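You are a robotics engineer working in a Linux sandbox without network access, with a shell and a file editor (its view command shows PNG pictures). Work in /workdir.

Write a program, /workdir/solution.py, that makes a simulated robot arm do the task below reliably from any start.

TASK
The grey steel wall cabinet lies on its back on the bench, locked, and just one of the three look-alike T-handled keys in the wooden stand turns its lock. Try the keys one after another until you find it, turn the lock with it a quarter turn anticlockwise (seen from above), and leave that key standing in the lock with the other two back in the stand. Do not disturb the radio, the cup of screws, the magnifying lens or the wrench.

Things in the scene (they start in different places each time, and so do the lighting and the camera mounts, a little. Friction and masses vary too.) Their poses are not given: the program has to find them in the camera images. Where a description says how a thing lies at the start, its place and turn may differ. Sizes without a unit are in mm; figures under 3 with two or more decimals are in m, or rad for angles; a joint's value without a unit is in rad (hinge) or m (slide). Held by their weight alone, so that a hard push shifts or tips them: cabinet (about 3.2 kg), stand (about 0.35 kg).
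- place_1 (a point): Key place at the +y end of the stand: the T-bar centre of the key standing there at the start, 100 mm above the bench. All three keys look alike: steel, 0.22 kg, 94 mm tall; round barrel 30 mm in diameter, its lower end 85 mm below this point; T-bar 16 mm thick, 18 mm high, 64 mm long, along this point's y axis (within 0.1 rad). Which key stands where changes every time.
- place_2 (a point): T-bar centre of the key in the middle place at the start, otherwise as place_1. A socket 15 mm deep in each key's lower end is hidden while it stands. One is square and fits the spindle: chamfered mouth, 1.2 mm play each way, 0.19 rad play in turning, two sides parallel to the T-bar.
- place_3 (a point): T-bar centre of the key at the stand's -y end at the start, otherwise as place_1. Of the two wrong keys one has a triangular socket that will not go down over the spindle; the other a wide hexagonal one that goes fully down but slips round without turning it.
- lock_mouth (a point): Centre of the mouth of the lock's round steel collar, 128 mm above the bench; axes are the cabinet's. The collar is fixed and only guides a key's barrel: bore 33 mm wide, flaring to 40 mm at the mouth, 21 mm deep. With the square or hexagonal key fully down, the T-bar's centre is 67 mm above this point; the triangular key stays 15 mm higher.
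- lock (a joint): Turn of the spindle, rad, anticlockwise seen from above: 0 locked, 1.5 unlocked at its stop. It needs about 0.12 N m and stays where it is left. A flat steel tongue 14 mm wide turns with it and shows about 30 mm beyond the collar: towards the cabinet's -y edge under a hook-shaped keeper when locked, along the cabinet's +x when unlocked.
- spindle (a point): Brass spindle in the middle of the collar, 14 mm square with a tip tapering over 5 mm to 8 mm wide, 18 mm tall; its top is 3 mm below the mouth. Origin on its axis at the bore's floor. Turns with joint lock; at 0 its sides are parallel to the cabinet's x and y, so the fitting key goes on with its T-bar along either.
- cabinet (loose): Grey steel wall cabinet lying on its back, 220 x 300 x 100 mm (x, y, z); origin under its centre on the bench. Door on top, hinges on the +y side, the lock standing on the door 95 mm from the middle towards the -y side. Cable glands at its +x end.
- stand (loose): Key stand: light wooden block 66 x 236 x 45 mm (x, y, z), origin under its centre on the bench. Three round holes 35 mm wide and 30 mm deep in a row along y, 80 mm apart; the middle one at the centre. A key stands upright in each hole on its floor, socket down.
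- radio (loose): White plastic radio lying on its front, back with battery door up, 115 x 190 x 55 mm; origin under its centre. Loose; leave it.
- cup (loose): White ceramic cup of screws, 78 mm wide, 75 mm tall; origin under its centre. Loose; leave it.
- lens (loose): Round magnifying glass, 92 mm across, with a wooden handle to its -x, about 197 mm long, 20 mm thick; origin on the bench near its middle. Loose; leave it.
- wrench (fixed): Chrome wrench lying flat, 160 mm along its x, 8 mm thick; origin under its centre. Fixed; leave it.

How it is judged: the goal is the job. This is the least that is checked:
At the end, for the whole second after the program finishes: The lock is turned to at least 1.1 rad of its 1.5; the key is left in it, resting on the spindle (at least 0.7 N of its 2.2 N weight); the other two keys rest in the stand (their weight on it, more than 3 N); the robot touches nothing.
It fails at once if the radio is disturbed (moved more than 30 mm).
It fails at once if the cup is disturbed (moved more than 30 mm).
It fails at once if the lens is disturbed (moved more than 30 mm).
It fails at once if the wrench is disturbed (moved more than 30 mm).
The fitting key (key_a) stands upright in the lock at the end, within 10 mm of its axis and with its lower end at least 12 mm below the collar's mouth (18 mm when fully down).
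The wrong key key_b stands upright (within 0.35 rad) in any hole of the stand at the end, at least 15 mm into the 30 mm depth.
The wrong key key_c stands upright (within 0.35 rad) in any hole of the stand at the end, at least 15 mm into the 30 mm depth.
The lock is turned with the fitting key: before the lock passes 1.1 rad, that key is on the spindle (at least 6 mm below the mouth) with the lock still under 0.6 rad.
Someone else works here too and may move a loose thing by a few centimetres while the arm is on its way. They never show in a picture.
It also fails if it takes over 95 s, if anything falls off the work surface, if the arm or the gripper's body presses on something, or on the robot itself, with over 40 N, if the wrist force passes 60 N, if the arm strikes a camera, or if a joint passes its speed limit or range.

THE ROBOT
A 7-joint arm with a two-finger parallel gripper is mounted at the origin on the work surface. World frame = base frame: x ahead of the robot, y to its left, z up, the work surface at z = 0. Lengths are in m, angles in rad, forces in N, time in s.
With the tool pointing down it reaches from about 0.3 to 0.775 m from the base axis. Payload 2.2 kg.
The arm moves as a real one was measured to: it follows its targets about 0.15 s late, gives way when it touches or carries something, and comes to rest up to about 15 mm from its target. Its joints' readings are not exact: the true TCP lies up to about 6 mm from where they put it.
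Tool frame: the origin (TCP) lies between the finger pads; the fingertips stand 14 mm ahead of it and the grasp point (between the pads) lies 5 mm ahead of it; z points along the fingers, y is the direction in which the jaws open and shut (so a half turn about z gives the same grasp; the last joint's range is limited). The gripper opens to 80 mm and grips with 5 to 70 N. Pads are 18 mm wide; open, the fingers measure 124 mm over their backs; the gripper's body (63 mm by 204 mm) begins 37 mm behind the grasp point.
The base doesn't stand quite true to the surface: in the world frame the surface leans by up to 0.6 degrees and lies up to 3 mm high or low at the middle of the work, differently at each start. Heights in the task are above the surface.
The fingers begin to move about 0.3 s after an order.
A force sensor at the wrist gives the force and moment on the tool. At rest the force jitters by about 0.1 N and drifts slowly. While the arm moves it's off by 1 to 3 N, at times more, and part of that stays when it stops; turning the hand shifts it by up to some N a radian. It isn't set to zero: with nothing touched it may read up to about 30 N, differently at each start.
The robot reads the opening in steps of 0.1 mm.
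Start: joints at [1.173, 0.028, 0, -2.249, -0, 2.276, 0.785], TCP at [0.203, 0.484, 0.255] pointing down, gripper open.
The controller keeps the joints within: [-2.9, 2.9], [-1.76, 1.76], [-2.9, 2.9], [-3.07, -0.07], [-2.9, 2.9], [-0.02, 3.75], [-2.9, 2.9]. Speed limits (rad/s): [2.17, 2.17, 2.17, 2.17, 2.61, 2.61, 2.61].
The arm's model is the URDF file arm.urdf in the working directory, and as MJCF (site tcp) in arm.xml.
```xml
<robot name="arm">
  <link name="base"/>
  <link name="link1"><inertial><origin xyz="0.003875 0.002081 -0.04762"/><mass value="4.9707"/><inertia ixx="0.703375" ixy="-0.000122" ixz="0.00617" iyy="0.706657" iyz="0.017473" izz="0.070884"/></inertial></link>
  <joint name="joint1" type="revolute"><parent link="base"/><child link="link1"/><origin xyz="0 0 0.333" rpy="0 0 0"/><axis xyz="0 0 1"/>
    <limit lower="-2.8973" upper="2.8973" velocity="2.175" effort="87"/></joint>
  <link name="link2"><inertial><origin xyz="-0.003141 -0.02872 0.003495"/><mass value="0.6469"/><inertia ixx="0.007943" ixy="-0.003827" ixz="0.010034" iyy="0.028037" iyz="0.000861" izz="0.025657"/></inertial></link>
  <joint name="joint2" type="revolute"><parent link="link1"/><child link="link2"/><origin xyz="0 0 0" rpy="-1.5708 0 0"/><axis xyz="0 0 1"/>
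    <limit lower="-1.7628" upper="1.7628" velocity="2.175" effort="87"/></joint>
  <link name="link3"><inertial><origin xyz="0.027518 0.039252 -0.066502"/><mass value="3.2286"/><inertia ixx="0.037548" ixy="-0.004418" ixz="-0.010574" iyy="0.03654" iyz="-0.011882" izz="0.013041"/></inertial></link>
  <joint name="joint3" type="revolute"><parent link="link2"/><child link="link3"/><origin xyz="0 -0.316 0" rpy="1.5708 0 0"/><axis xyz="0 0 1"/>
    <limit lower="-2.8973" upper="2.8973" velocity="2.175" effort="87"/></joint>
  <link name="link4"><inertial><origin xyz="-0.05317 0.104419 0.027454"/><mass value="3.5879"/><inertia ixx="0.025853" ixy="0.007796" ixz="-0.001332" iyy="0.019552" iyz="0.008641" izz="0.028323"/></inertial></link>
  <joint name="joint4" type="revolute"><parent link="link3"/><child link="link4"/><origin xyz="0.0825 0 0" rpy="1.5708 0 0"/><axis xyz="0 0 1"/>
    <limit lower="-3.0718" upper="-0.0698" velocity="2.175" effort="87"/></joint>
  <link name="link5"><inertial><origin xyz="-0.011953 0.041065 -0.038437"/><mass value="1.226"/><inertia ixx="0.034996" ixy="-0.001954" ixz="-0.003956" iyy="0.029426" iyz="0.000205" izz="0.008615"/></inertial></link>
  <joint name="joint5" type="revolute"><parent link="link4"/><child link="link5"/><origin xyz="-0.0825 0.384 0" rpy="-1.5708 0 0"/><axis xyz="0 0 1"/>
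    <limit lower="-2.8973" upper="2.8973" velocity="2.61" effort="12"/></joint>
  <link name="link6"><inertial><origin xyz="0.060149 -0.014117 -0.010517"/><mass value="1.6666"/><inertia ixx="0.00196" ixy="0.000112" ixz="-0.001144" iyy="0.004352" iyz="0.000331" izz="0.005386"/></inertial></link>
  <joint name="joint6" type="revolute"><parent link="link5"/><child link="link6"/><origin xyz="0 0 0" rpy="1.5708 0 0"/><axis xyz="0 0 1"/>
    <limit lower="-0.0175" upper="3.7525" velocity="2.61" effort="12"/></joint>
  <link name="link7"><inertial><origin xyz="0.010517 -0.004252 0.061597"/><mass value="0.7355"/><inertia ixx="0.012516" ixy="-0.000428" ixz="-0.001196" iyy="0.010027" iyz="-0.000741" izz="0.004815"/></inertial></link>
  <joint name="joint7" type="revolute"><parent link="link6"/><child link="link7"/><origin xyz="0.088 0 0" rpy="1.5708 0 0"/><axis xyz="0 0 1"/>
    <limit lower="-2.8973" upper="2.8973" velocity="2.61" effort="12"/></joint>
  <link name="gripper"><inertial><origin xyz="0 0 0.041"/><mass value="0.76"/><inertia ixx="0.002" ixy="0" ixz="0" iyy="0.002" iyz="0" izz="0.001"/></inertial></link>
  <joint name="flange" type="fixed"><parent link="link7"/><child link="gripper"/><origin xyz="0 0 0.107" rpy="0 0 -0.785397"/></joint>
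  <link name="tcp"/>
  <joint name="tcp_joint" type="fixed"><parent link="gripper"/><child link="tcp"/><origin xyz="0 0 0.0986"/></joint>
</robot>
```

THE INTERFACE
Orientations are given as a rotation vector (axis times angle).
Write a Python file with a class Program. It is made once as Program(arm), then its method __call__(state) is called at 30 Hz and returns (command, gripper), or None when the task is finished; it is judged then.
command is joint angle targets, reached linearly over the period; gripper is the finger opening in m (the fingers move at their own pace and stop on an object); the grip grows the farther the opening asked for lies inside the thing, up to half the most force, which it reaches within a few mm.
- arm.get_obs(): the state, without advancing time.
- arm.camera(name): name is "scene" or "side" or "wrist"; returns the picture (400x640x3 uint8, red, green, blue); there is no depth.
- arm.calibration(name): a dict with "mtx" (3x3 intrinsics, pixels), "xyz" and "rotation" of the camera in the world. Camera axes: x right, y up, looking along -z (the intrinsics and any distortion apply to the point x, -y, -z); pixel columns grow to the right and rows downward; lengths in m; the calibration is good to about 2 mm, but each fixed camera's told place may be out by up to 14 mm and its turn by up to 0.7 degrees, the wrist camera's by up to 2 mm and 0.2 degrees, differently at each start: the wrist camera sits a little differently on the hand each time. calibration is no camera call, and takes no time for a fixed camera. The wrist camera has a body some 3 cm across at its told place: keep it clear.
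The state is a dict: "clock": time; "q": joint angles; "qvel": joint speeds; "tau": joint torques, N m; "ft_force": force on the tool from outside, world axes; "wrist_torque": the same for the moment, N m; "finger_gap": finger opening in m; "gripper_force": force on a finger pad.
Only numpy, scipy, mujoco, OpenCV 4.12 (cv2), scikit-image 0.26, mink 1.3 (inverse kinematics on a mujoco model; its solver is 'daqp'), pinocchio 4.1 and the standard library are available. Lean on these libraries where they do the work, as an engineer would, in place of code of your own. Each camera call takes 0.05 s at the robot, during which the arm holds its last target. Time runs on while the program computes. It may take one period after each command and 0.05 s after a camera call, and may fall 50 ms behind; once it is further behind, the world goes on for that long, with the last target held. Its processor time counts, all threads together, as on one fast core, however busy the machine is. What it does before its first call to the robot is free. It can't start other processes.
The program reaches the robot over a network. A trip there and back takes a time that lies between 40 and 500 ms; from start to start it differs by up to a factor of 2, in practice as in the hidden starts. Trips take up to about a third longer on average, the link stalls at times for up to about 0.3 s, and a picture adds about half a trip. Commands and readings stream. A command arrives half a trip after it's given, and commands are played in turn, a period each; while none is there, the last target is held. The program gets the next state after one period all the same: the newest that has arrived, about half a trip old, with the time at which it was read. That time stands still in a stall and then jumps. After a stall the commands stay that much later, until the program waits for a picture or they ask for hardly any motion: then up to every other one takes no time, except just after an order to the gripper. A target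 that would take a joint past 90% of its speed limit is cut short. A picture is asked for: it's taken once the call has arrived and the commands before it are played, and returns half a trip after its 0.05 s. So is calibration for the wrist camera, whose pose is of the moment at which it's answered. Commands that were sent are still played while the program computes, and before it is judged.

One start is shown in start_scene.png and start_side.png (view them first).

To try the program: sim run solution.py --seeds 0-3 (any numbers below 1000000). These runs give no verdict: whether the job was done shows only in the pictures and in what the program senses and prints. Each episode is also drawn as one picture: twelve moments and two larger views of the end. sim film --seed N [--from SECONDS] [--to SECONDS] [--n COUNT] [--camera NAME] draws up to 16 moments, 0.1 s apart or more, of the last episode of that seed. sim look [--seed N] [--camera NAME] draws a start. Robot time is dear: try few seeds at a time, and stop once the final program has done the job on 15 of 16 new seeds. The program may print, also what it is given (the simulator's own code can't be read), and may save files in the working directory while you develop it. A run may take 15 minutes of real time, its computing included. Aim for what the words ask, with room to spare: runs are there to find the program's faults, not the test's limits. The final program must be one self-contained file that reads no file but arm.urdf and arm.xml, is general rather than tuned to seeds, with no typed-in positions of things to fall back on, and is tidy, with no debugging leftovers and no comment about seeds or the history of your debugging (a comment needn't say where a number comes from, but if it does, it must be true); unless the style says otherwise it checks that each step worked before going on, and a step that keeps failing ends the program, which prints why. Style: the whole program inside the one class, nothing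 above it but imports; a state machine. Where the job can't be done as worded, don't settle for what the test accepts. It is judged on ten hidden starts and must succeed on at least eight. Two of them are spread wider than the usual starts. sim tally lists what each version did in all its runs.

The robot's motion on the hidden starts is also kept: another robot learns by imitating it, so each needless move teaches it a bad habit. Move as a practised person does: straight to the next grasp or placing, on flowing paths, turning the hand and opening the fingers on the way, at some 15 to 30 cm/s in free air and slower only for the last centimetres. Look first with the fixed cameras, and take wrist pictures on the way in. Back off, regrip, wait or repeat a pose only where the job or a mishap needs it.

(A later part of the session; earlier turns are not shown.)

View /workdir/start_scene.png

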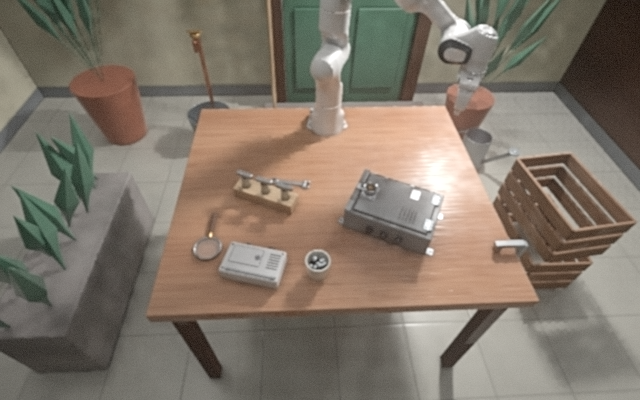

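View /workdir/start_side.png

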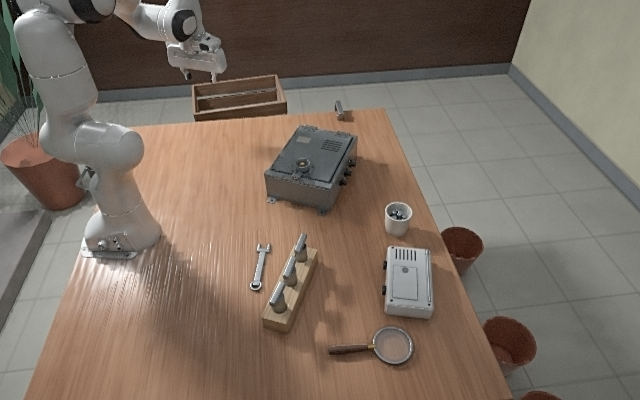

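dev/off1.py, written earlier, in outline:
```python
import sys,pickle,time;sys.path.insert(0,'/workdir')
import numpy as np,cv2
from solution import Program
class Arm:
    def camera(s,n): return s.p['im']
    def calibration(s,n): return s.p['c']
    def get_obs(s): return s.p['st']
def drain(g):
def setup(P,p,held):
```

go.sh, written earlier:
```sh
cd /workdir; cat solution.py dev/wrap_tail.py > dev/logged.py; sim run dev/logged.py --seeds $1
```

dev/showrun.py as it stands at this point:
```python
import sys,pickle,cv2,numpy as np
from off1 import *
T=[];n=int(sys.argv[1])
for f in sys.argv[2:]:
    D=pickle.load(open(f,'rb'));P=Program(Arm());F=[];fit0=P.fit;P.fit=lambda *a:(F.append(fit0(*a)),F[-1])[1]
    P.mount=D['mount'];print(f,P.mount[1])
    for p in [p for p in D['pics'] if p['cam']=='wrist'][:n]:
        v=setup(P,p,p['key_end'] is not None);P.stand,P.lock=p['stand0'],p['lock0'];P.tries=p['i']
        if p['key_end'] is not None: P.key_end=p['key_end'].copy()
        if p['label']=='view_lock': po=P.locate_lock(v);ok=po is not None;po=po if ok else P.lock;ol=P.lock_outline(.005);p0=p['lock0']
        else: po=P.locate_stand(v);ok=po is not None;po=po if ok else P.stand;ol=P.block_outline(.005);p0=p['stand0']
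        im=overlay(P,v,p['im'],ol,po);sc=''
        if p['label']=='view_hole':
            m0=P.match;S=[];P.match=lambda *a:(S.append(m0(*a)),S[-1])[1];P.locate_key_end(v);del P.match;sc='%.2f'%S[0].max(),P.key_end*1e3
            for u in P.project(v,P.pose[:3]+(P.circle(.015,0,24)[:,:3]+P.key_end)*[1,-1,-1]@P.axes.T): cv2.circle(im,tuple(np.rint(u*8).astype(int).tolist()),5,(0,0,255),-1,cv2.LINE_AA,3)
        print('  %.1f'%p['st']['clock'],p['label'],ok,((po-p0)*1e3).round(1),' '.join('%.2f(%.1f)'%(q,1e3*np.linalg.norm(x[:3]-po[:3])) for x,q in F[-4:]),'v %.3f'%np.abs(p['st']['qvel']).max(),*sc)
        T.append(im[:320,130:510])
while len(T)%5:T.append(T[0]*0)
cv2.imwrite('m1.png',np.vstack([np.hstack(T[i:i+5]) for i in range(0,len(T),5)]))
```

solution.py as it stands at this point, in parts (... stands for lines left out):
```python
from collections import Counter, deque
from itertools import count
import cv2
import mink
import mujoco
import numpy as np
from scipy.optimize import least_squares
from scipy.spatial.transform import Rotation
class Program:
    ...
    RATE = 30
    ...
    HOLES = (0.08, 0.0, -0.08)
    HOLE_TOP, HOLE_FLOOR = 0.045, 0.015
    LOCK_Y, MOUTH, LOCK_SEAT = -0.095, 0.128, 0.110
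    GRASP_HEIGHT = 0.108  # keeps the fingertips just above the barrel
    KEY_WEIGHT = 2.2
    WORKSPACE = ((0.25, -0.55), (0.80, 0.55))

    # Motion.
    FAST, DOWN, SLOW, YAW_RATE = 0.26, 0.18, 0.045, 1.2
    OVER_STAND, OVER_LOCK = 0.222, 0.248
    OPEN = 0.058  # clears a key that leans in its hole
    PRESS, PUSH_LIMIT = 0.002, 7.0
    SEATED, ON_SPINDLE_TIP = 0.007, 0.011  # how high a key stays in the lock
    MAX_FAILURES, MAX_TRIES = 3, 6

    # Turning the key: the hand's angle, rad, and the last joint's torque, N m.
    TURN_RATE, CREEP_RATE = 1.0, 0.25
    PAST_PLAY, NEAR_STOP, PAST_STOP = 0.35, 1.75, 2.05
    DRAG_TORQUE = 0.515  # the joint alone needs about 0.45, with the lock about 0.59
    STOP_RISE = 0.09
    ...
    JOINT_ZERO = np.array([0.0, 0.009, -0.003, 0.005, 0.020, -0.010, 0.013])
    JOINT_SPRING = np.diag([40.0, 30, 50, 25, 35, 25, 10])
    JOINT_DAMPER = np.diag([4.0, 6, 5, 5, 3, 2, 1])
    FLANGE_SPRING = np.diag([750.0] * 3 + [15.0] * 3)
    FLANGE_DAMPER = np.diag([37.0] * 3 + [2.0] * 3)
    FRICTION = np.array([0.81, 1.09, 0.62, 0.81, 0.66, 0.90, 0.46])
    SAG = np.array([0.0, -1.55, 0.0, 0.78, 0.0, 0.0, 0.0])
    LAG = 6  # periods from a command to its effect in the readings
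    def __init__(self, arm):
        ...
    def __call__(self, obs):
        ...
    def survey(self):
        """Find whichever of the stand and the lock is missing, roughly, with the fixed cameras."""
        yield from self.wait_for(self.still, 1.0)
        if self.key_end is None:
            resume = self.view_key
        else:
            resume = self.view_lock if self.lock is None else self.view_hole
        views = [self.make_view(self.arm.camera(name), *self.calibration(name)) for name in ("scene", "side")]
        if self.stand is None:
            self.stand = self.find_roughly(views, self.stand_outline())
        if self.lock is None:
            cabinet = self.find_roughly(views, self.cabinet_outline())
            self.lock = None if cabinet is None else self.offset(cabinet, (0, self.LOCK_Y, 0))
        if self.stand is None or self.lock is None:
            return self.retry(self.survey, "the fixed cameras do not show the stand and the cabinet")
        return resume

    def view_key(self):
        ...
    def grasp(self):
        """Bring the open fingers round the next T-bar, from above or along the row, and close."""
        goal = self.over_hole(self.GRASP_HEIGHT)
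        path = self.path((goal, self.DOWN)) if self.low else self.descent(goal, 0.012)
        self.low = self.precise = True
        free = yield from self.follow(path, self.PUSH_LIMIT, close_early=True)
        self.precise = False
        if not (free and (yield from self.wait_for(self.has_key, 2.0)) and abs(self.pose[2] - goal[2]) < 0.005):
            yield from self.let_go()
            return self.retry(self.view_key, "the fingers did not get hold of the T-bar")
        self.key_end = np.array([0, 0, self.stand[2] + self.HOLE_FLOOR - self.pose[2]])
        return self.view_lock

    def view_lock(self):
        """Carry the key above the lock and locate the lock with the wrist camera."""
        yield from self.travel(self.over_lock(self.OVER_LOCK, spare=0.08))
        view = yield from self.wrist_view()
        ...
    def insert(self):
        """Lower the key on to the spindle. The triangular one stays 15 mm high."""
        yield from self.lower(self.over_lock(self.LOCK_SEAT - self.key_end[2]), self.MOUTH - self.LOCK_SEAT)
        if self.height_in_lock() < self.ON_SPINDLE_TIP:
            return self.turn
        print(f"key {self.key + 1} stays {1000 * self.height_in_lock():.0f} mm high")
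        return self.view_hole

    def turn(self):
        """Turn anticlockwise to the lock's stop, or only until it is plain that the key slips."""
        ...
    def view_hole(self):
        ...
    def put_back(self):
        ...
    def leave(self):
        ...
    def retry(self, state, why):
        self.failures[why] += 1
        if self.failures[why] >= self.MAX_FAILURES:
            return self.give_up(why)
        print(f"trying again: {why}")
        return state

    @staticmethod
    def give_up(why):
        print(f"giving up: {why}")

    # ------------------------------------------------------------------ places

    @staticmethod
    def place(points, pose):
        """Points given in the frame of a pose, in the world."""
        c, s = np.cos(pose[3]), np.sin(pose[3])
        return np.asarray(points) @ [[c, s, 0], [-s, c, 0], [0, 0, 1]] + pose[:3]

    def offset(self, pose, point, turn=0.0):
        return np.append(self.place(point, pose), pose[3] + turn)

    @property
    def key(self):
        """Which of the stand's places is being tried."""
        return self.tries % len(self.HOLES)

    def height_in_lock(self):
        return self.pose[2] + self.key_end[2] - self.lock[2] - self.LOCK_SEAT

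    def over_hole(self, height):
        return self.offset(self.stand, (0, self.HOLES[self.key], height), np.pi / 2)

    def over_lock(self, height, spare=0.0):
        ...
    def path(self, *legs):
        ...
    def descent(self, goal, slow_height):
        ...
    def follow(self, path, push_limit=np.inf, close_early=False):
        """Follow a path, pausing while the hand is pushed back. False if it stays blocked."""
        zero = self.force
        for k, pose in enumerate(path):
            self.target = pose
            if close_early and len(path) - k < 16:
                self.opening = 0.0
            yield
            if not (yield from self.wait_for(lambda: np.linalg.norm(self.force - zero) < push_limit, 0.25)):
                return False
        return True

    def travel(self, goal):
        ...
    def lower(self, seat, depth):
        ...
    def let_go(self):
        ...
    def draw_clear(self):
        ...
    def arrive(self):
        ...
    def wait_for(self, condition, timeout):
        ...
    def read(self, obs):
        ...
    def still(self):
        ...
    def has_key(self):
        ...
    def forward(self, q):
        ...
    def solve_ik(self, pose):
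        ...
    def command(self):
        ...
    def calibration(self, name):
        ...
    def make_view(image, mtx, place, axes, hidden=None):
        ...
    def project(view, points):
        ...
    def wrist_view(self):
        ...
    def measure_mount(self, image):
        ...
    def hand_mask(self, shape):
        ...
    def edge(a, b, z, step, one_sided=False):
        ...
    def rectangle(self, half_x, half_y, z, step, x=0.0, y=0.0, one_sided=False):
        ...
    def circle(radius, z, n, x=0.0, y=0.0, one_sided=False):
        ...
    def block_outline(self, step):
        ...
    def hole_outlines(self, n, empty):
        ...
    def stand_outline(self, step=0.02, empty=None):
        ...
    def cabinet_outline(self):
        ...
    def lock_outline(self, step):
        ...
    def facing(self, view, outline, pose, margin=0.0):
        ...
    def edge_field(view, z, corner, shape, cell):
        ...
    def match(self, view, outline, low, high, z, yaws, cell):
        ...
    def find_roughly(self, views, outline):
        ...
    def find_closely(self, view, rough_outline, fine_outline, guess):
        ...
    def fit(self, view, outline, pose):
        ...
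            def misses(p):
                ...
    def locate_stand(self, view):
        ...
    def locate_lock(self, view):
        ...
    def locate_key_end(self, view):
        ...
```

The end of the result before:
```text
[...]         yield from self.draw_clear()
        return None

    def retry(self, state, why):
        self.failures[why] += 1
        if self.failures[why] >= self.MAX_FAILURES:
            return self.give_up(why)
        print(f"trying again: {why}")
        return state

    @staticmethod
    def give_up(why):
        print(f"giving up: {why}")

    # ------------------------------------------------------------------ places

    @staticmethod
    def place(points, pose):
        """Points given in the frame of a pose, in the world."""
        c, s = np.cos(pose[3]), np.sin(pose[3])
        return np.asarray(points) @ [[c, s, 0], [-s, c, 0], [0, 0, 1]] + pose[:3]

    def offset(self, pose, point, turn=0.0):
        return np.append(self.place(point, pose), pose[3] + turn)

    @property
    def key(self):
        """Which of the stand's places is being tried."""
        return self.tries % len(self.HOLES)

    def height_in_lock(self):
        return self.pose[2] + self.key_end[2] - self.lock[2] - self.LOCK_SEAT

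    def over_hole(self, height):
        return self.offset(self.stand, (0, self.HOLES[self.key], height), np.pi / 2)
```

```bash
cd /workdir; sed -i 's/< push_limit, 0.25)/< push_limit, 0.35)/' solution.py; cat > dev/clear.py <<'E'
import sys,pickle,itertools,numpy as np
for f in sys.argv[1:]:
    L=pickle.load(open(f,'rb'))['log']
    for lab,G in itertools.groupby(L,lambda l:l['label']):
        if lab not in('view_lock','view_hole'):continue
        G=list(G);P=np.array([l['pose'] for l in G]);d=np.linalg.norm(P[:,:2]-P[0,:2],axis=1)*1e3;e=G[0];ze=(P[:,2]+e['key_end'][2])*1e3
        top=(e['stand'][2]+.045 if lab=='view_lock' else e['lock'][2]+.128)*1e3
        if d.max()<40: continue
        print(f[-8:-3],lab,'sideways while inside %.1f mm'%d[ze<top].max() if (ze<top).any() else '','| end height at 25 mm sideways %.0f, lowest after %.0f'%(ze[d>25][0]-e['stand'][2]*1e3,ze[d>25].min()-e['stand'][2]*1e3))
E
python dev/clear.py dev/data/run_* dev/old/run_58746.pk; sed -n 260,400p solution.py
```

```text
94459 view_lock sideways while inside 0.9 mm | end height at 25 mm sideways 137, lowest after 137
94459 view_hole sideways while inside 242.9 mm | end height at 25 mm sideways 156, lowest after 128
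94459 view_lock sideways while inside 0.2 mm | end height at 25 mm sideways 137, lowest after 136
94459 view_hole sideways while inside 330.1 mm | end height at 25 mm sideways 163, lowest after 128
94459 view_lock sideways while inside 0.7 mm | end height at 25 mm sideways 126, lowest after 126
94459 view_hole sideways while inside 397.0 mm | end height at 25 mm sideways 161, lowest after 128
94459 view_lock sideways while inside 0.9 mm | end height at 25 mm sideways 139, lowest after 139
94459 view_hole sideways while inside 243.3 mm | end height at 25 mm sideways 156, lowest after 130
94459 view_lock sideways while inside 0.7 mm | end height at 25 mm sideways 136, lowest after 136
58746 view_lock sideways while inside 0.5 mm | end height at 25 mm sideways 135, lowest after 135
58746 view_hole sideways while inside 1.4 mm | end height at 25 mm sideways 158, lowest after 128
58746 view_lock sideways while inside 0.5 mm | end height at 25 mm sideways 133, lowest after 133

    def over_lock(self, height, spare=0.0):
        """T-bar along a side of the spindle: the least turn that leaves the last joint room to unlock."""
        poses = [self.offset(self.lock, (0, 0, height), k * np.pi / 2) for k in (1, 0, -1)]
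        last_joint_zero = np.arctan2(self.lock[1], self.lock[0]) + np.pi / 4
        limit = self.model.jnt_range[6, 1] - 0.07 - spare
        poses = [p for p in poses if self.PAST_STOP - limit < last_joint_zero - p[3] < limit]
        return min(poses, key=lambda p: abs(p[3] - self.target[3]))

    # ------------------------------------------------------------------ motion

    def path(self, *legs):
        """Poses, one a period, along straight legs (goal, speed) with corners and ends rounded."""
        corners, times = [self.target], [0.0]
        for goal, speed in legs:
            step = goal - corners[-1]
            times.append(times[-1] + max(np.linalg.norm(step[:3]) / speed, abs(step[3]) / self.YAW_RATE, 1e-3))
            corners.append(goal)
        window = np.hanning(16)[1:-1]
        t = np.arange(2 - len(window), np.ceil(times[-1] * self.RATE) + len(window)) / self.RATE
        return np.transpose([np.convolve(np.interp(t, times, c), window / window.sum(), "valid")
                             for c in np.transpose(corners)])

    def descent(self, goal, slow_height):
        """Path that lines up above the goal, comes down, and slows for the last part."""
        above = np.array([goal[0], goal[1], self.target[2], goal[3]])
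        return self.path((above, self.DOWN), (goal + (0, 0, slow_height, 0), self.DOWN), (goal, self.SLOW))

    def follow(self, path, push_limit=np.inf, close_early=False):
        """Follow a path, pausing while the hand is pushed back. False if it stays blocked."""
        zero = self.force
        for k, pose in enumerate(path):
            self.target = pose
            if close_early and len(path) - k < 16:
                self.opening = 0.0
            yield
            if not (yield from self.wait_for(lambda: np.linalg.norm(self.force - zero) < push_limit, 0.35)):
                return False
        return True

    def travel(self, goal):
        """Go to a pose in free air, first rising straight out of the stand or the lock."""
        legs = [(goal, self.FAST)]
        if self.low:
            rise = max(self.OVER_STAND - self.target[2], 0.047)
            legs.insert(0, (self.target + (0, 0, rise, 0), min(self.FAST, 2.4 * rise)))
        self.low = False
        yield from self.follow(self.path(*legs))

    def lower(self, seat, depth):
        """Lower the held key into an opening of the given depth until it is down or stuck."""
        unloaded = self.force[2]
        self.low = self.precise = True
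        path = self.descent(seat - (0, 0, self.PRESS, 0), depth + self.PRESS + 0.005)
        for _ in self.follow(path, self.PUSH_LIMIT):
            self.precise = self.pose[2] > seat[2] + depth + 0.002
            yield
        self.precise = False
        due = self.obs["clock"] + self.LAG / self.RATE
        yield from self.wait_for(lambda: self.pose[2] < seat[2] + 0.003
                                 or self.obs["clock"] > due and self.still() and self.force[2] > unloaded + 2.5, 1.2)

    def let_go(self):
        self.opening, self.key_end = self.OPEN, None
        return (yield from self.wait_for(lambda: self.gap > 0.019, 2.0))

    def draw_clear(self):
        yield from self.follow(self.path((self.target + (0, 0, 0.06, 0), self.DOWN)))
        yield from self.arrive()

    def arrive(self):
        yield from self.wait_for(lambda: np.linalg.norm((self.pose - self.target)[:3]) < 0.008 and self.still(), 1.5)

    def wait_for(self, condition, timeout):
        for k in count():
            if condition():
                return True
            if k >= timeout * self.RATE:
                return False
            yield

    # ------------------------------------------------------------------ the arm

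    def read(self, obs):
        self.obs, self.gap = obs, obs["finger_gap"]
        self.q = obs["q"] + self.JOINT_ZERO
        position, self.axes = self.forward(self.q)
        near = np.pi / 2 if self.target is None else self.target[3]
        yaw = np.arctan2(self.axes[1, 0], self.axes[0, 0])
        self.pose = np.append(position, near + (yaw - near + np.pi) % (2 * np.pi) - np.pi)
        self.forces.append(obs["ft_force"])
        self.force = np.median(self.forces, axis=0)

    def still(self):
        return np.abs(self.obs["qvel"]).max() < 0.025

    def has_key(self):
        return 0.013 < self.gap < 0.018 and self.obs["gripper_force"] > 10

    def forward(self, q):
        self.data.qpos[:] = q
        mujoco.mj_kinematics(self.model, self.data)
        site = self.data.site("tcp")
        return site.xpos.copy(), site.xmat.reshape(3, 3).copy()

    def solve_ik(self, pose):
        down = mink.SO3.from_rpy_radians(np.pi, 0.0, pose[3])
        self.tcp_task.set_target(mink.SE3.from_rotation_and_translation(down, pose[:3]))
        for _ in range(2):
            step = mink.solve_ik(self.ik, [self.tcp_task, self.elbow_task], 1.0, "daqp", 1e-6)
            self.ik.integrate_inplace(step, 1.0)
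        return self.ik.q.copy()

    def command(self):
        """Joint targets for self.target, led by as much as the arm's springs will give."""
        q, past = self.solve_ik(self.target), self.history
        past.append(q)
        speed = (q - past[-2]) * self.RATE
        self.accel += 0.6 * ((q - 2 * past[-2] + past[-3]) * self.RATE ** 2 - self.accel)
        heading = speed.copy()
        if self.precise:
            # Errors count only in directions in which the target has about come to rest.
            heading += 4 * (past[0] - self.q) * np.exp(-((q - past[0]) / 0.01) ** 2)
            due = self.forward(past[0])[0][:2]
            resting = np.exp(-((self.target[:2] - due) / 0.004) ** 2)
            self.trim += 40 * resting * np.clip(due - self.pose[:2], -0.002, 0.002)
        else:
            self.trim *= 0.97
        self.slip += 0.4 * (np.tanh(heading / 0.004) - self.slip)

        self.data.qpos[:] = q
        mujoco.mj_forward(self.model, self.data)
        jac, inertia = np.zeros((6, 7)), np.zeros(7)
        mujoco.mj_jacBody(self.model, self.data, jac[:3], jac[3:], self.model.body("gripper").id)
        mujoco.mj_mulM(self.model, self.data, inertia, self.accel)
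        spring = self.JOINT_SPRING + jac.T @ self.FLANGE_SPRING @ jac
        damper = self.JOINT_DAMPER + jac.T @ self.FLANGE_DAMPER @ jac
        load = np.append(self.trim, 0.0 if self.key_end is None else self.KEY_WEIGHT)
        torque = (self.FRICTION * self.slip + self.SAG + jac[:3].T @ load
                  + 0.85 * damper @ speed + 0.7 * inertia)
        return q - self.JOINT_ZERO + np.linalg.solve(spring, torque)
```

```bash
cd /workdir; cat > dev/ends.py <<'E'
import sys,cv2,numpy as np
T=[]
for f in sys.argv[1:]:
    im=cv2.imread(f)[675:];cv2.putText(im,f,(200,20),0,.6,(0,255,255),2);T.append(np.hstack([im[:,:600],im[:,750:1100]]))
if len(T)%2:T.append(T[0]*0)
cv2.imwrite('m1.png',np.vstack([np.hstack(T[i:i+2]) for i in range(0,len(T),2)]))
E
sim run solution.py --seeds 100-103 | tee dev/b1.txt; python dev/ends.py $(grep -o '/workdir/pics/film.*png' dev/b1.txt)
```

View /workdir/m1.png

```text
seed 100: ran (35.84 s, 0.59 s of it while the program computed)
  peaks (forces smoothed over 0.04 s; joint_speed as a share of its limit): {'wrist_N': 9.32, 'joint_speed': 0.42}
  printed:
    key 1 stays 14 mm high
    key 2 does not turn the lock
    key 3 turned the lock to its stop
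seed 101: ran (36.04 s, 0.57 s of it while the program computed)
  peaks (forces smoothed over 0.04 s; joint_speed as a share of its limit): {'wrist_N': 12.51, 'joint_speed': 0.61}
  printed:
    key 1 stays 14 mm high
    key 2 does not turn the lock
    key 3 turned the lock to its stop
seed 102: ran (35.34 s, 0.6 s of it while the program computed)
  peaks (forces smoothed over 0.04 s; joint_speed as a share of its limit): {'wrist_N': 11.8, 'joint_speed': 0.41}; upsets: ['cabinet was moved 26 mm at 8.4 s']
  printed:
    key 1 stays 17 mm high
    key 2 does not turn the lock
    key 3 turned the lock to its stop
seed 103: ran (35.05 s, 0.62 s of it while the program computed)
  peaks (forces smoothed over 0.04 s; joint_speed as a share of its limit): {'wrist_N': 12.53, 'joint_speed': 0.66}; upsets: ['cabinet was moved 18 mm at 1.3 s']
  printed:
    key 1 does not turn the lock
    key 2 stays 13 mm high
    key 3 turned the lock to its stop
seed 100 drawn, picture: /workdir/pics/film_32_100.png
seed 101 drawn, picture: /workdir/pics/film_32_101.png
seed 102 drawn, picture: /workdir/pics/film_32_102.png
seed 103 drawn, picture: /workdir/pics/film_32_103.png
4 run
```

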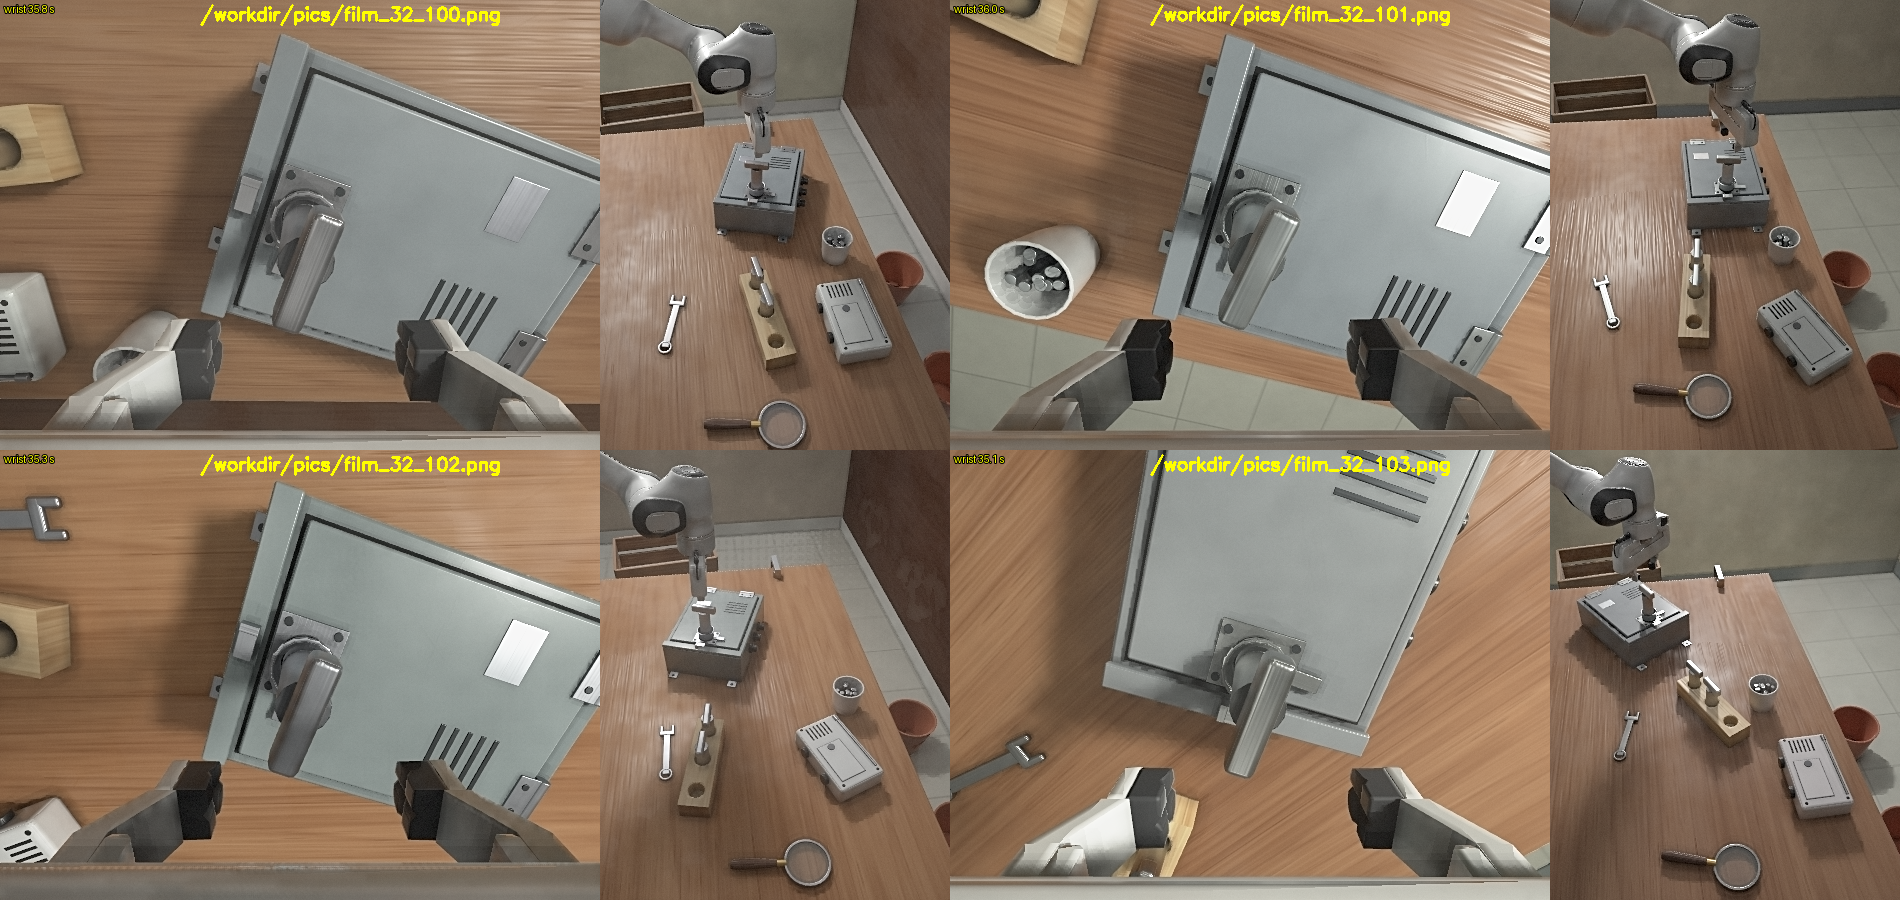

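```bash
cd /workdir; sim film --seed 102 --from 7.6 --to 9.8 --n 8 --camera wrist
```

```text
picture: /workdir/pics/part_0_102.png
```

View /workdir/pics/part_0_102.png

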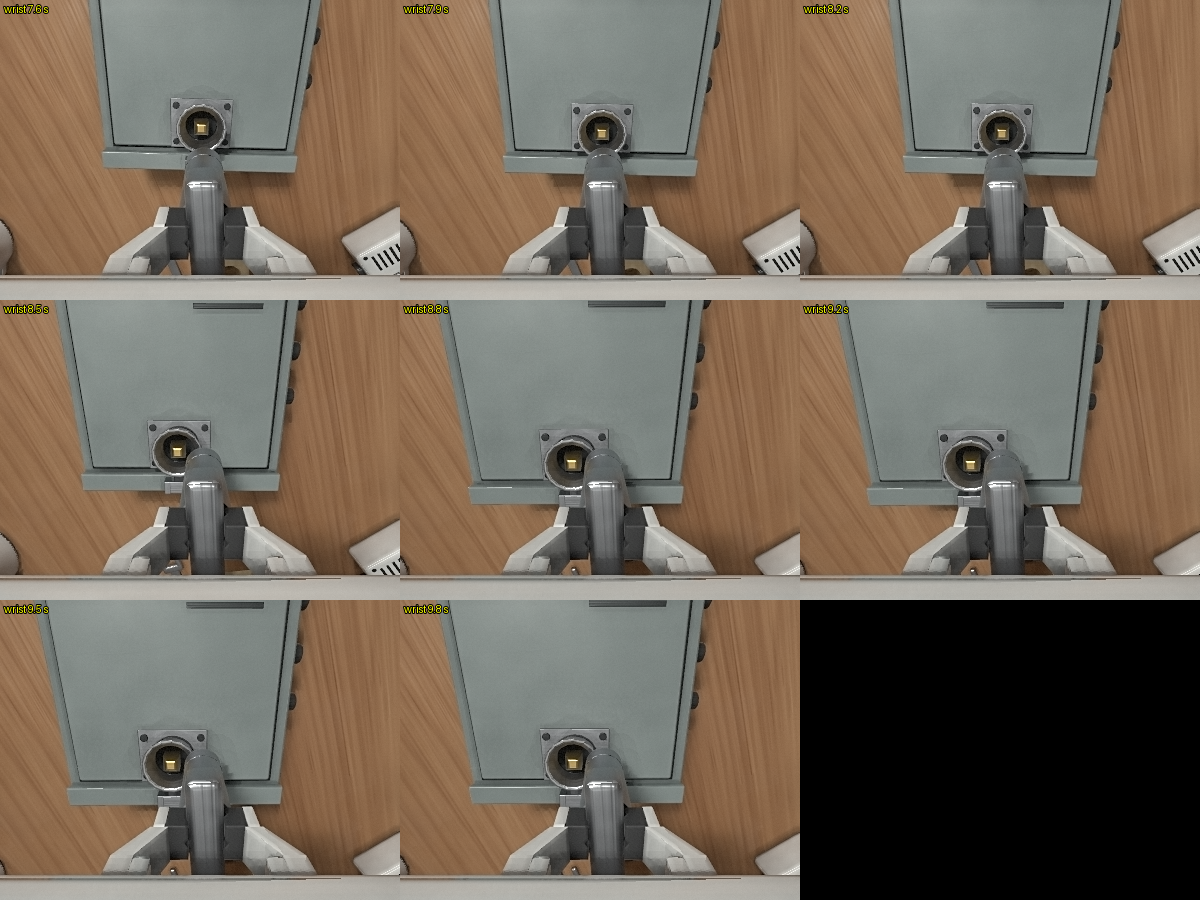

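```bash
cd /workdir; python - <<'E'
s=open('solution.py').read()
def sub(a,b):
    global s
    assert s.count(a)==1,a
    s=s.replace(a,b)
sub('''            return self.retry(self.view_key, "the fingers did not get hold of the T-bar")
''','''            return self.retry(self.view_key, "the fingers did not get hold of the T-bar")
        if self.tries == 0:  # later keys follow a put-back, which shows that the stand is in place
            seen = self.locate_stand((yield from self.wrist_view()))
            if self.moved(self.stand, seen):
                self.stand = seen
                yield from self.let_go()
                return self.retry(self.grasp, "the stand has moved and the key is held off its middle")
''')
sub('''            return self.turn
''','''            return self.turn
        seen = self.locate_lock((yield from self.wrist_view()))
        if self.moved(self.lock, seen):
            self.lock = seen
            return self.retry(self.view_lock, "the cabinet has moved and the key missed the collar")
''')
sub('''    def height_in_lock(self):''','''    @staticmethod
    def moved(pose, seen):
        return seen is not None and np.linalg.norm((seen - pose)[:2]) > 0.005

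    def height_in_lock(self):''')
sub('''        yield from self.follow(self.path(*legs))
''','''        yield from self.follow(self.path(*legs))
        yield from self.arrive()
''')
sub('''            yield from self.arrive()
            image =''','''            yield from self.wait_for(self.still, 1.0)
            image =''')
open('solution.py','w').write(s)
E
cat > dev/fault_tail.py <<'E'

_Sol = Program
class Program(_Sol):
    n = Counter()
    def locate_stand(s, v):
        p = super().locate_stand(v); s.n['s'] += 1
        if s.n['s'] == 1: return s.offset(p, (.013, .022, 0))
        return p
E
mv dev/data/run_* dev/old/; cat solution.py dev/fault_tail.py dev/wrap_tail.py > dev/fault.py; sim run dev/fault.py --seeds 4; bash dev/go.sh 102
sed -i "s/if p\['label'\]=='view_lock'/if p['label'] in('view_lock','insert')/" dev/showrun.py; python dev/showrun.py 10 dev/data/run_*
```

View /workdir/m1.png

```text
seed 4: ran (29.91 s, 0.66 s of it while the program computed)
  peaks (forces smoothed over 0.04 s; joint_speed as a share of its limit): {'wrist_N': 11.77, 'joint_speed': 0.41}
  printed:
    0.0 view_key | 3.7 grasp | trying again: the fingers did not get hold of the T-bar
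    7.9 view_key | 8.9 grasp | 10.9 view_lock | 13.1 insert | key 1 stays 14 mm high
    14.9 view_hole | 17.2 put_back | 19.7 grasp | 20.9 view_lock | 23.3 insert | 24.7 turn | key 2 turned the lock to its stop
    27.2 leave | tag 58746
seed 4 drawn, picture: /workdir/pics/film_33_4.png
1 run
seed 102: ran (38.37 s, 0.89 s of it while the program computed)
  peaks (forces smoothed over 0.04 s; joint_speed as a share of its limit): {'wrist_N': 12.02, 'joint_speed': 0.41}; upsets: ['cabinet was moved 26 mm at 8.5 s']
  printed:
    0.0 view_key | 3.6 grasp | 5.7 view_lock | 7.9 insert | trying again: the cabinet has moved and the key missed the collar
    9.5 view_lock | 10.8 insert | key 1 stays 13 mm high
    12.6 view_hole | 14.9 put_back | 17.3 grasp | 18.5 view_lock | 20.9 insert | 22.2 turn | key 2 does not turn the lock
    23.1 view_hole | 25.5 put_back | 27.9 grasp | 29.2 view_lock | 31.8 insert | 33.2 turn | key 3 turned the lock to its stop
    35.7 leave | tag 18305
seed 102 drawn, picture: /workdir/pics/film_34_102.png
1 run
dev/data/run_18305.pk [ 0.0702 -0.0028 -0.078 ]
  3.7 view_key True [  2.9  11.2  -6.3 -48. ] 0.40(1.2) 0.44(2.9) 0.41(1.6) 0.61(0.0) v 0.002
  5.8 grasp True [-0.1 -0.1  0.3  0.5] 0.60(0.1) 0.60(0.1) 0.60(0.0) 0.58(0.1) v 0.001
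  8.0 view_lock True [  3.1  17.6  -3.7 -25.7] 0.59(0.1) 0.60(0.0) 0.59(0.0) 0.60(0.1) v 0.003
  9.6 insert True [-24.2   8.7   0.9   0.9] 0.61(0.1) 0.61(0.1) 0.63(0.0) 0.23(4.3) v 0.001
  11.0 view_lock True [-0.2 -0.  -0.3  1.3] 0.56(0.0) 0.22(4.0) 0.51(0.7) 0.26(2.9) v 0.003
  12.7 insert True [-0.4 -0.1 -0.5 -0.5] 0.60(0.0) 0.47(1.2) 0.19(4.3) 0.20(3.5) v 0.001
  15.1 view_hole True [ 0.1 -0.1  0.5  0.1] 0.69(0.0) 0.69(0.1) 0.69(0.0) 0.69(0.0) v 0.002 0.65 [ -0.9471   0.6189 -93.6801]
  21.0 view_lock True [ 0.2 -0.3  0.1 -0.2] 0.56(0.0) 0.20(4.0) 0.53(0.3) 0.26(5.1) v 0.003
  25.7 view_hole True [ 0.1 -0.2  0.1  0.8] 0.74(0.0) 0.73(0.1) 0.20(5.4) 0.73(0.1) v 0.002 0.65 [  0.       0.     -92.9171]
  32.0 view_lock True [-0.   0.1 -0.1 -0.3] 0.56(0.0) 0.20(4.0) 0.51(0.6) 0.24(2.7) v 0.003
dev/data/run_58746.pk [ 0.0702 -0.0032 -0.078 ]
  3.9 view_key True [ 14.4   2.2   0.9 -43.7] 0.57(0.0) 0.57(0.0) 0.46(3.2) 0.56(0.0) v 0.003
  9.0 view_key True [-21.7 -12.6   0.3  -9.2] 0.57(0.0) 0.57(0.1) 0.56(0.0) 0.57(0.0) v 0.002
  11.1 grasp True [ 0.2 -0.4 -0.4  2.2] 0.60(0.0) 0.60(0.1) 0.60(0.0) 0.31(7.9) v 0.001
  13.3 view_lock True [ 12.9   1.6  -0.3 -11.3] 0.65(0.0) 0.64(0.0) 0.65(0.1) 0.60(0.3) v 0.002
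  15.1 insert True [ 0.1 -0.   0.5  1.1] 0.57(0.0) 0.56(0.1) 0.19(4.1) 0.18(4.5) v 0.001
  17.5 view_hole True [ 0.2 -0.1  0.6  1.1] 0.61(0.0) 0.39(4.5) 0.62(0.0) 0.62(0.0) v 0.002 0.56 [  0.1425   0.5474 -93.7524]
  23.5 view_lock True [0.1 0.1 0.2 0.2] 0.63(0.1) 0.64(0.0) 0.60(0.2) 0.22(3.1) v 0.002
```

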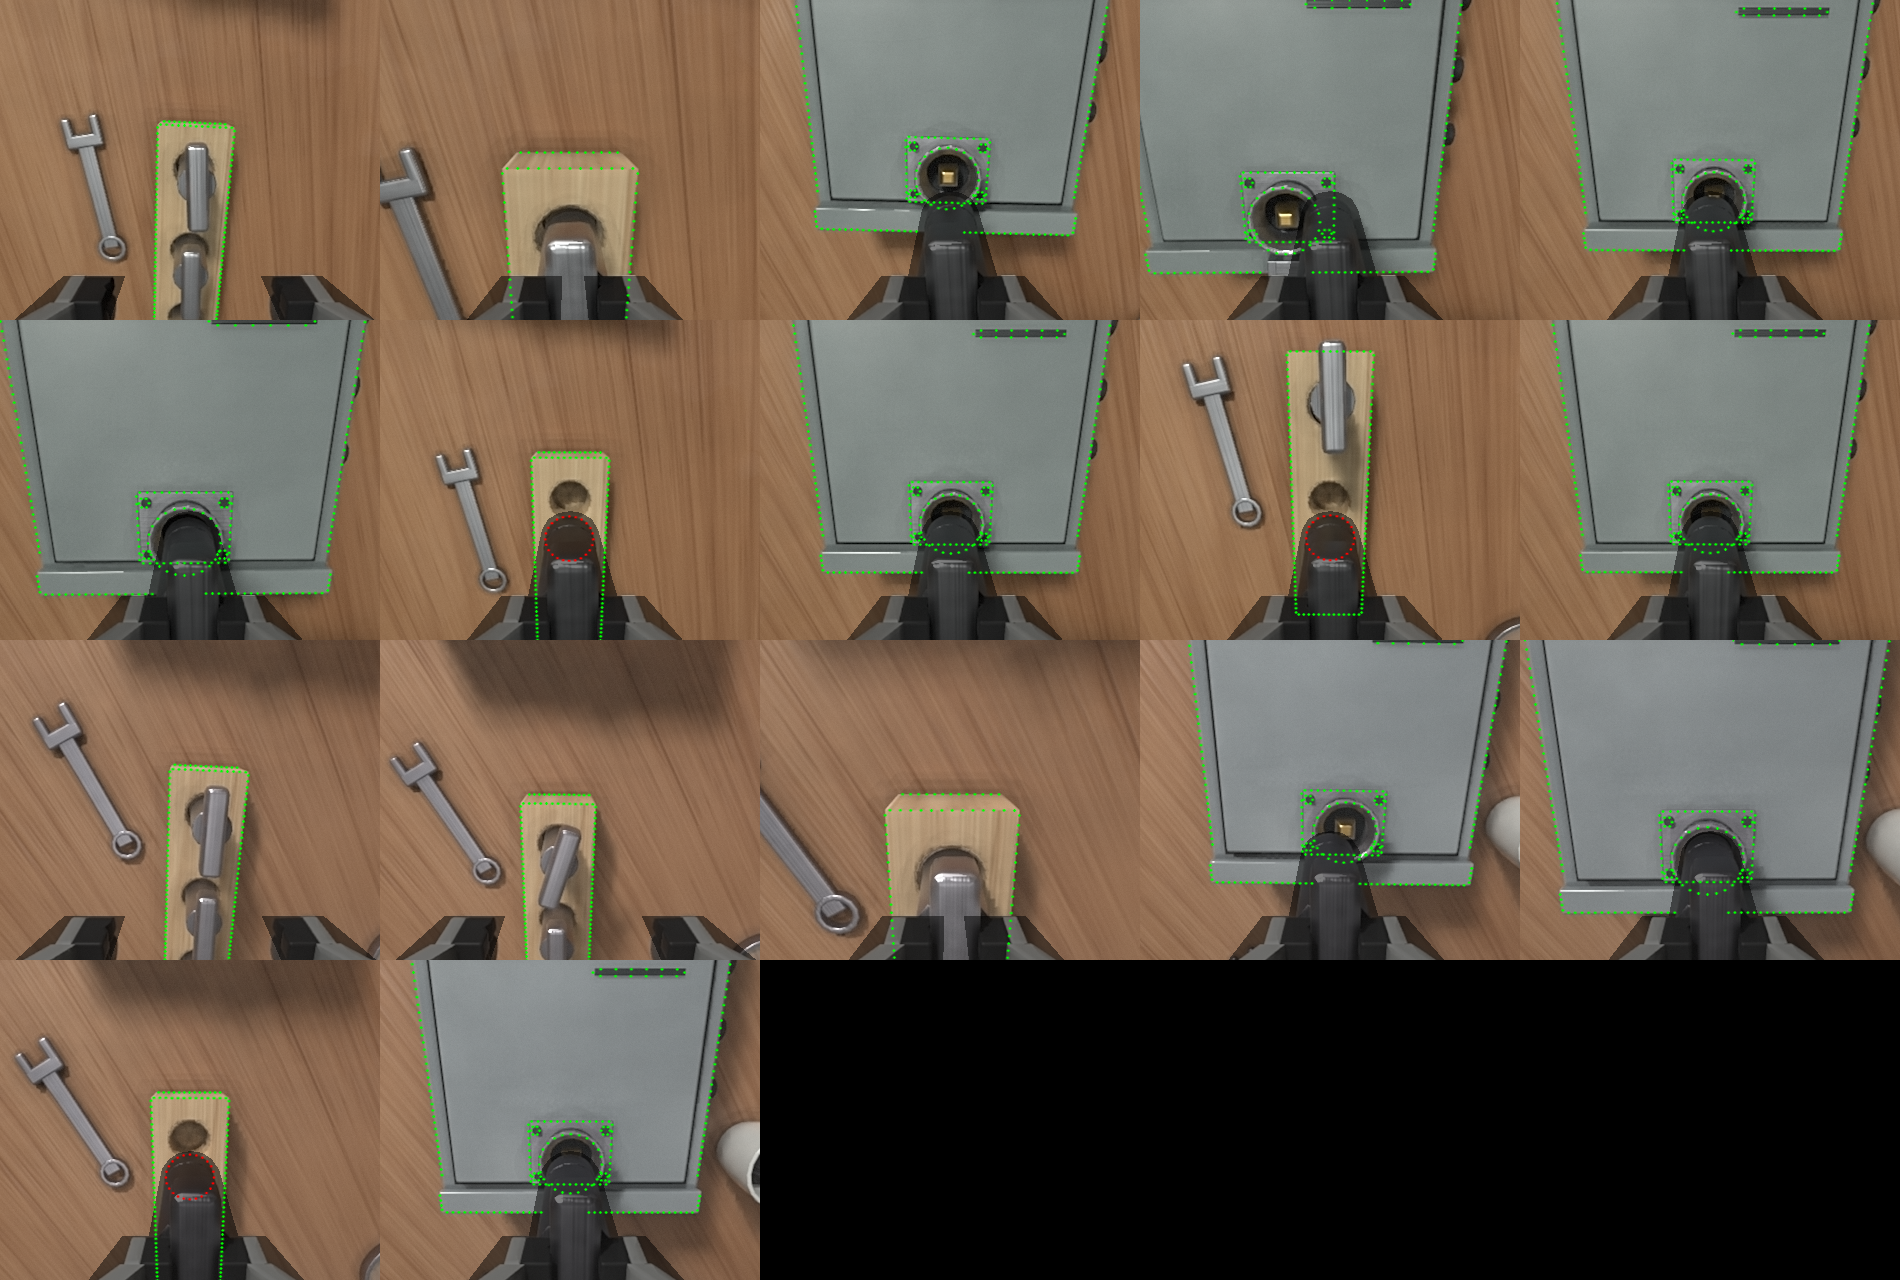

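```bash
cd /workdir; sed -i 's/0.007, 0.011  # how high/0.006, 0.010  # how high/' solution.py; cat > dev/zsens.py <<'E'
from off1 import *
import glob
rng=np.random.default_rng(1);data=[]
for f in glob.glob('dev/data/run_*')+glob.glob('dev/old/run_*')+glob.glob('dev/data/ex3_*'):
    D=pickle.load(open(f,'rb'));P=Program(Arm());P.mount=D['mount'];seen=Counter=dict()
    for p in D['pics']:
        if p['cam']!='wrist' or seen.get(p['label'],0)>=(1 if 'ex3' in f else 2):continue
        seen[p['label']]=seen.get(p['label'],0)+1
        v=setup(P,p,p['key_end'] is not None);P.tries=p['i'];lock=p['label'] in('view_lock','insert');P.stand,P.lock=p['stand0'].copy(),p['lock0'].copy()
        e=D['log'][-1];P.stand[2]=e['stand'][2];P.lock[2]=e['lock'][2]
        tr=P.locate_lock(v) if lock else P.locate_stand(v);data.append((p['label'],v,tr,p['i'],p['key_end'],lock))
E={};t=time.time()
for lab,v,tr,i,ke,lock in data:
    P.tries,P.key_end=i,ke
    for dz in(-9,-6,-3,3,6,9) if lab in('view_key','view_lock') else(-2,2):
        P.stand=P.lock=tr+np.r_[rng.uniform(-.03,.03,2),dz*1e-3,rng.uniform(-.08,.08)];po=P.locate_lock(v) if lock else P.locate_stand(v)
        E.setdefault((lab,dz),[]).append([np.nan]*2 if po is None else [np.hypot(*(po-tr)[:2])*1e3,abs(po-tr)[2]*1e3])
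for k,e in sorted(E.items()): e=np.array(e);print(k,len(e),'none',np.isnan(e[:,0]).sum(),'xy max %.1f z max %.1f'%tuple(np.nanmax(e,0)),'n>1.5:',(e.max(1)>1.5).sum())
print((time.time()-t)/sum(map(len,E.values())))
E
python dev/zsens.py
```

```text
('grasp', -2) 2 none 0 xy max 0.0 z max 0.0 n>1.5: 0
('grasp', 2) 2 none 0 xy max 0.0 z max 0.0 n>1.5: 0
('insert', -2) 3 none 0 xy max 0.1 z max 0.1 n>1.5: 0
('insert', 2) 3 none 0 xy max 0.2 z max 0.3 n>1.5: 0
('view_hole', -2) 12 none 0 xy max 0.0 z max 0.2 n>1.5: 0
('view_hole', 2) 12 none 0 xy max 0.1 z max 0.1 n>1.5: 0
('view_key', -9) 11 none 0 xy max 0.0 z max 0.1 n>1.5: 0
('view_key', -6) 11 none 0 xy max 0.0 z max 0.1 n>1.5: 0
('view_key', -3) 11 none 0 xy max 0.1 z max 0.1 n>1.5: 0
('view_key', 3) 11 none 0 xy max 0.0 z max 0.2 n>1.5: 0
('view_key', 6) 11 none 0 xy max 0.0 z max 0.1 n>1.5: 0
('view_key', 9) 11 none 0 xy max 0.1 z max 0.2 n>1.5: 0
('view_lock', -9) 16 none 0 xy max 9.9 z max 12.8 n>1.5: 7
('view_lock', -6) 16 none 0 xy max 9.9 z max 12.9 n>1.5: 5
('view_lock', -3) 16 none 0 xy max 2.1 z max 1.6 n>1.5: 1
('view_lock', 3) 16 none 0 xy max 0.1 z max 0.1 n>1.5: 0
('view_lock', 6) 16 none 0 xy max 0.2 z max 0.2 n>1.5: 0
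('view_lock', 9) 16 none 0 xy max 4.3 z max 6.4 n>1.5: 4
0.07382378042960654
```

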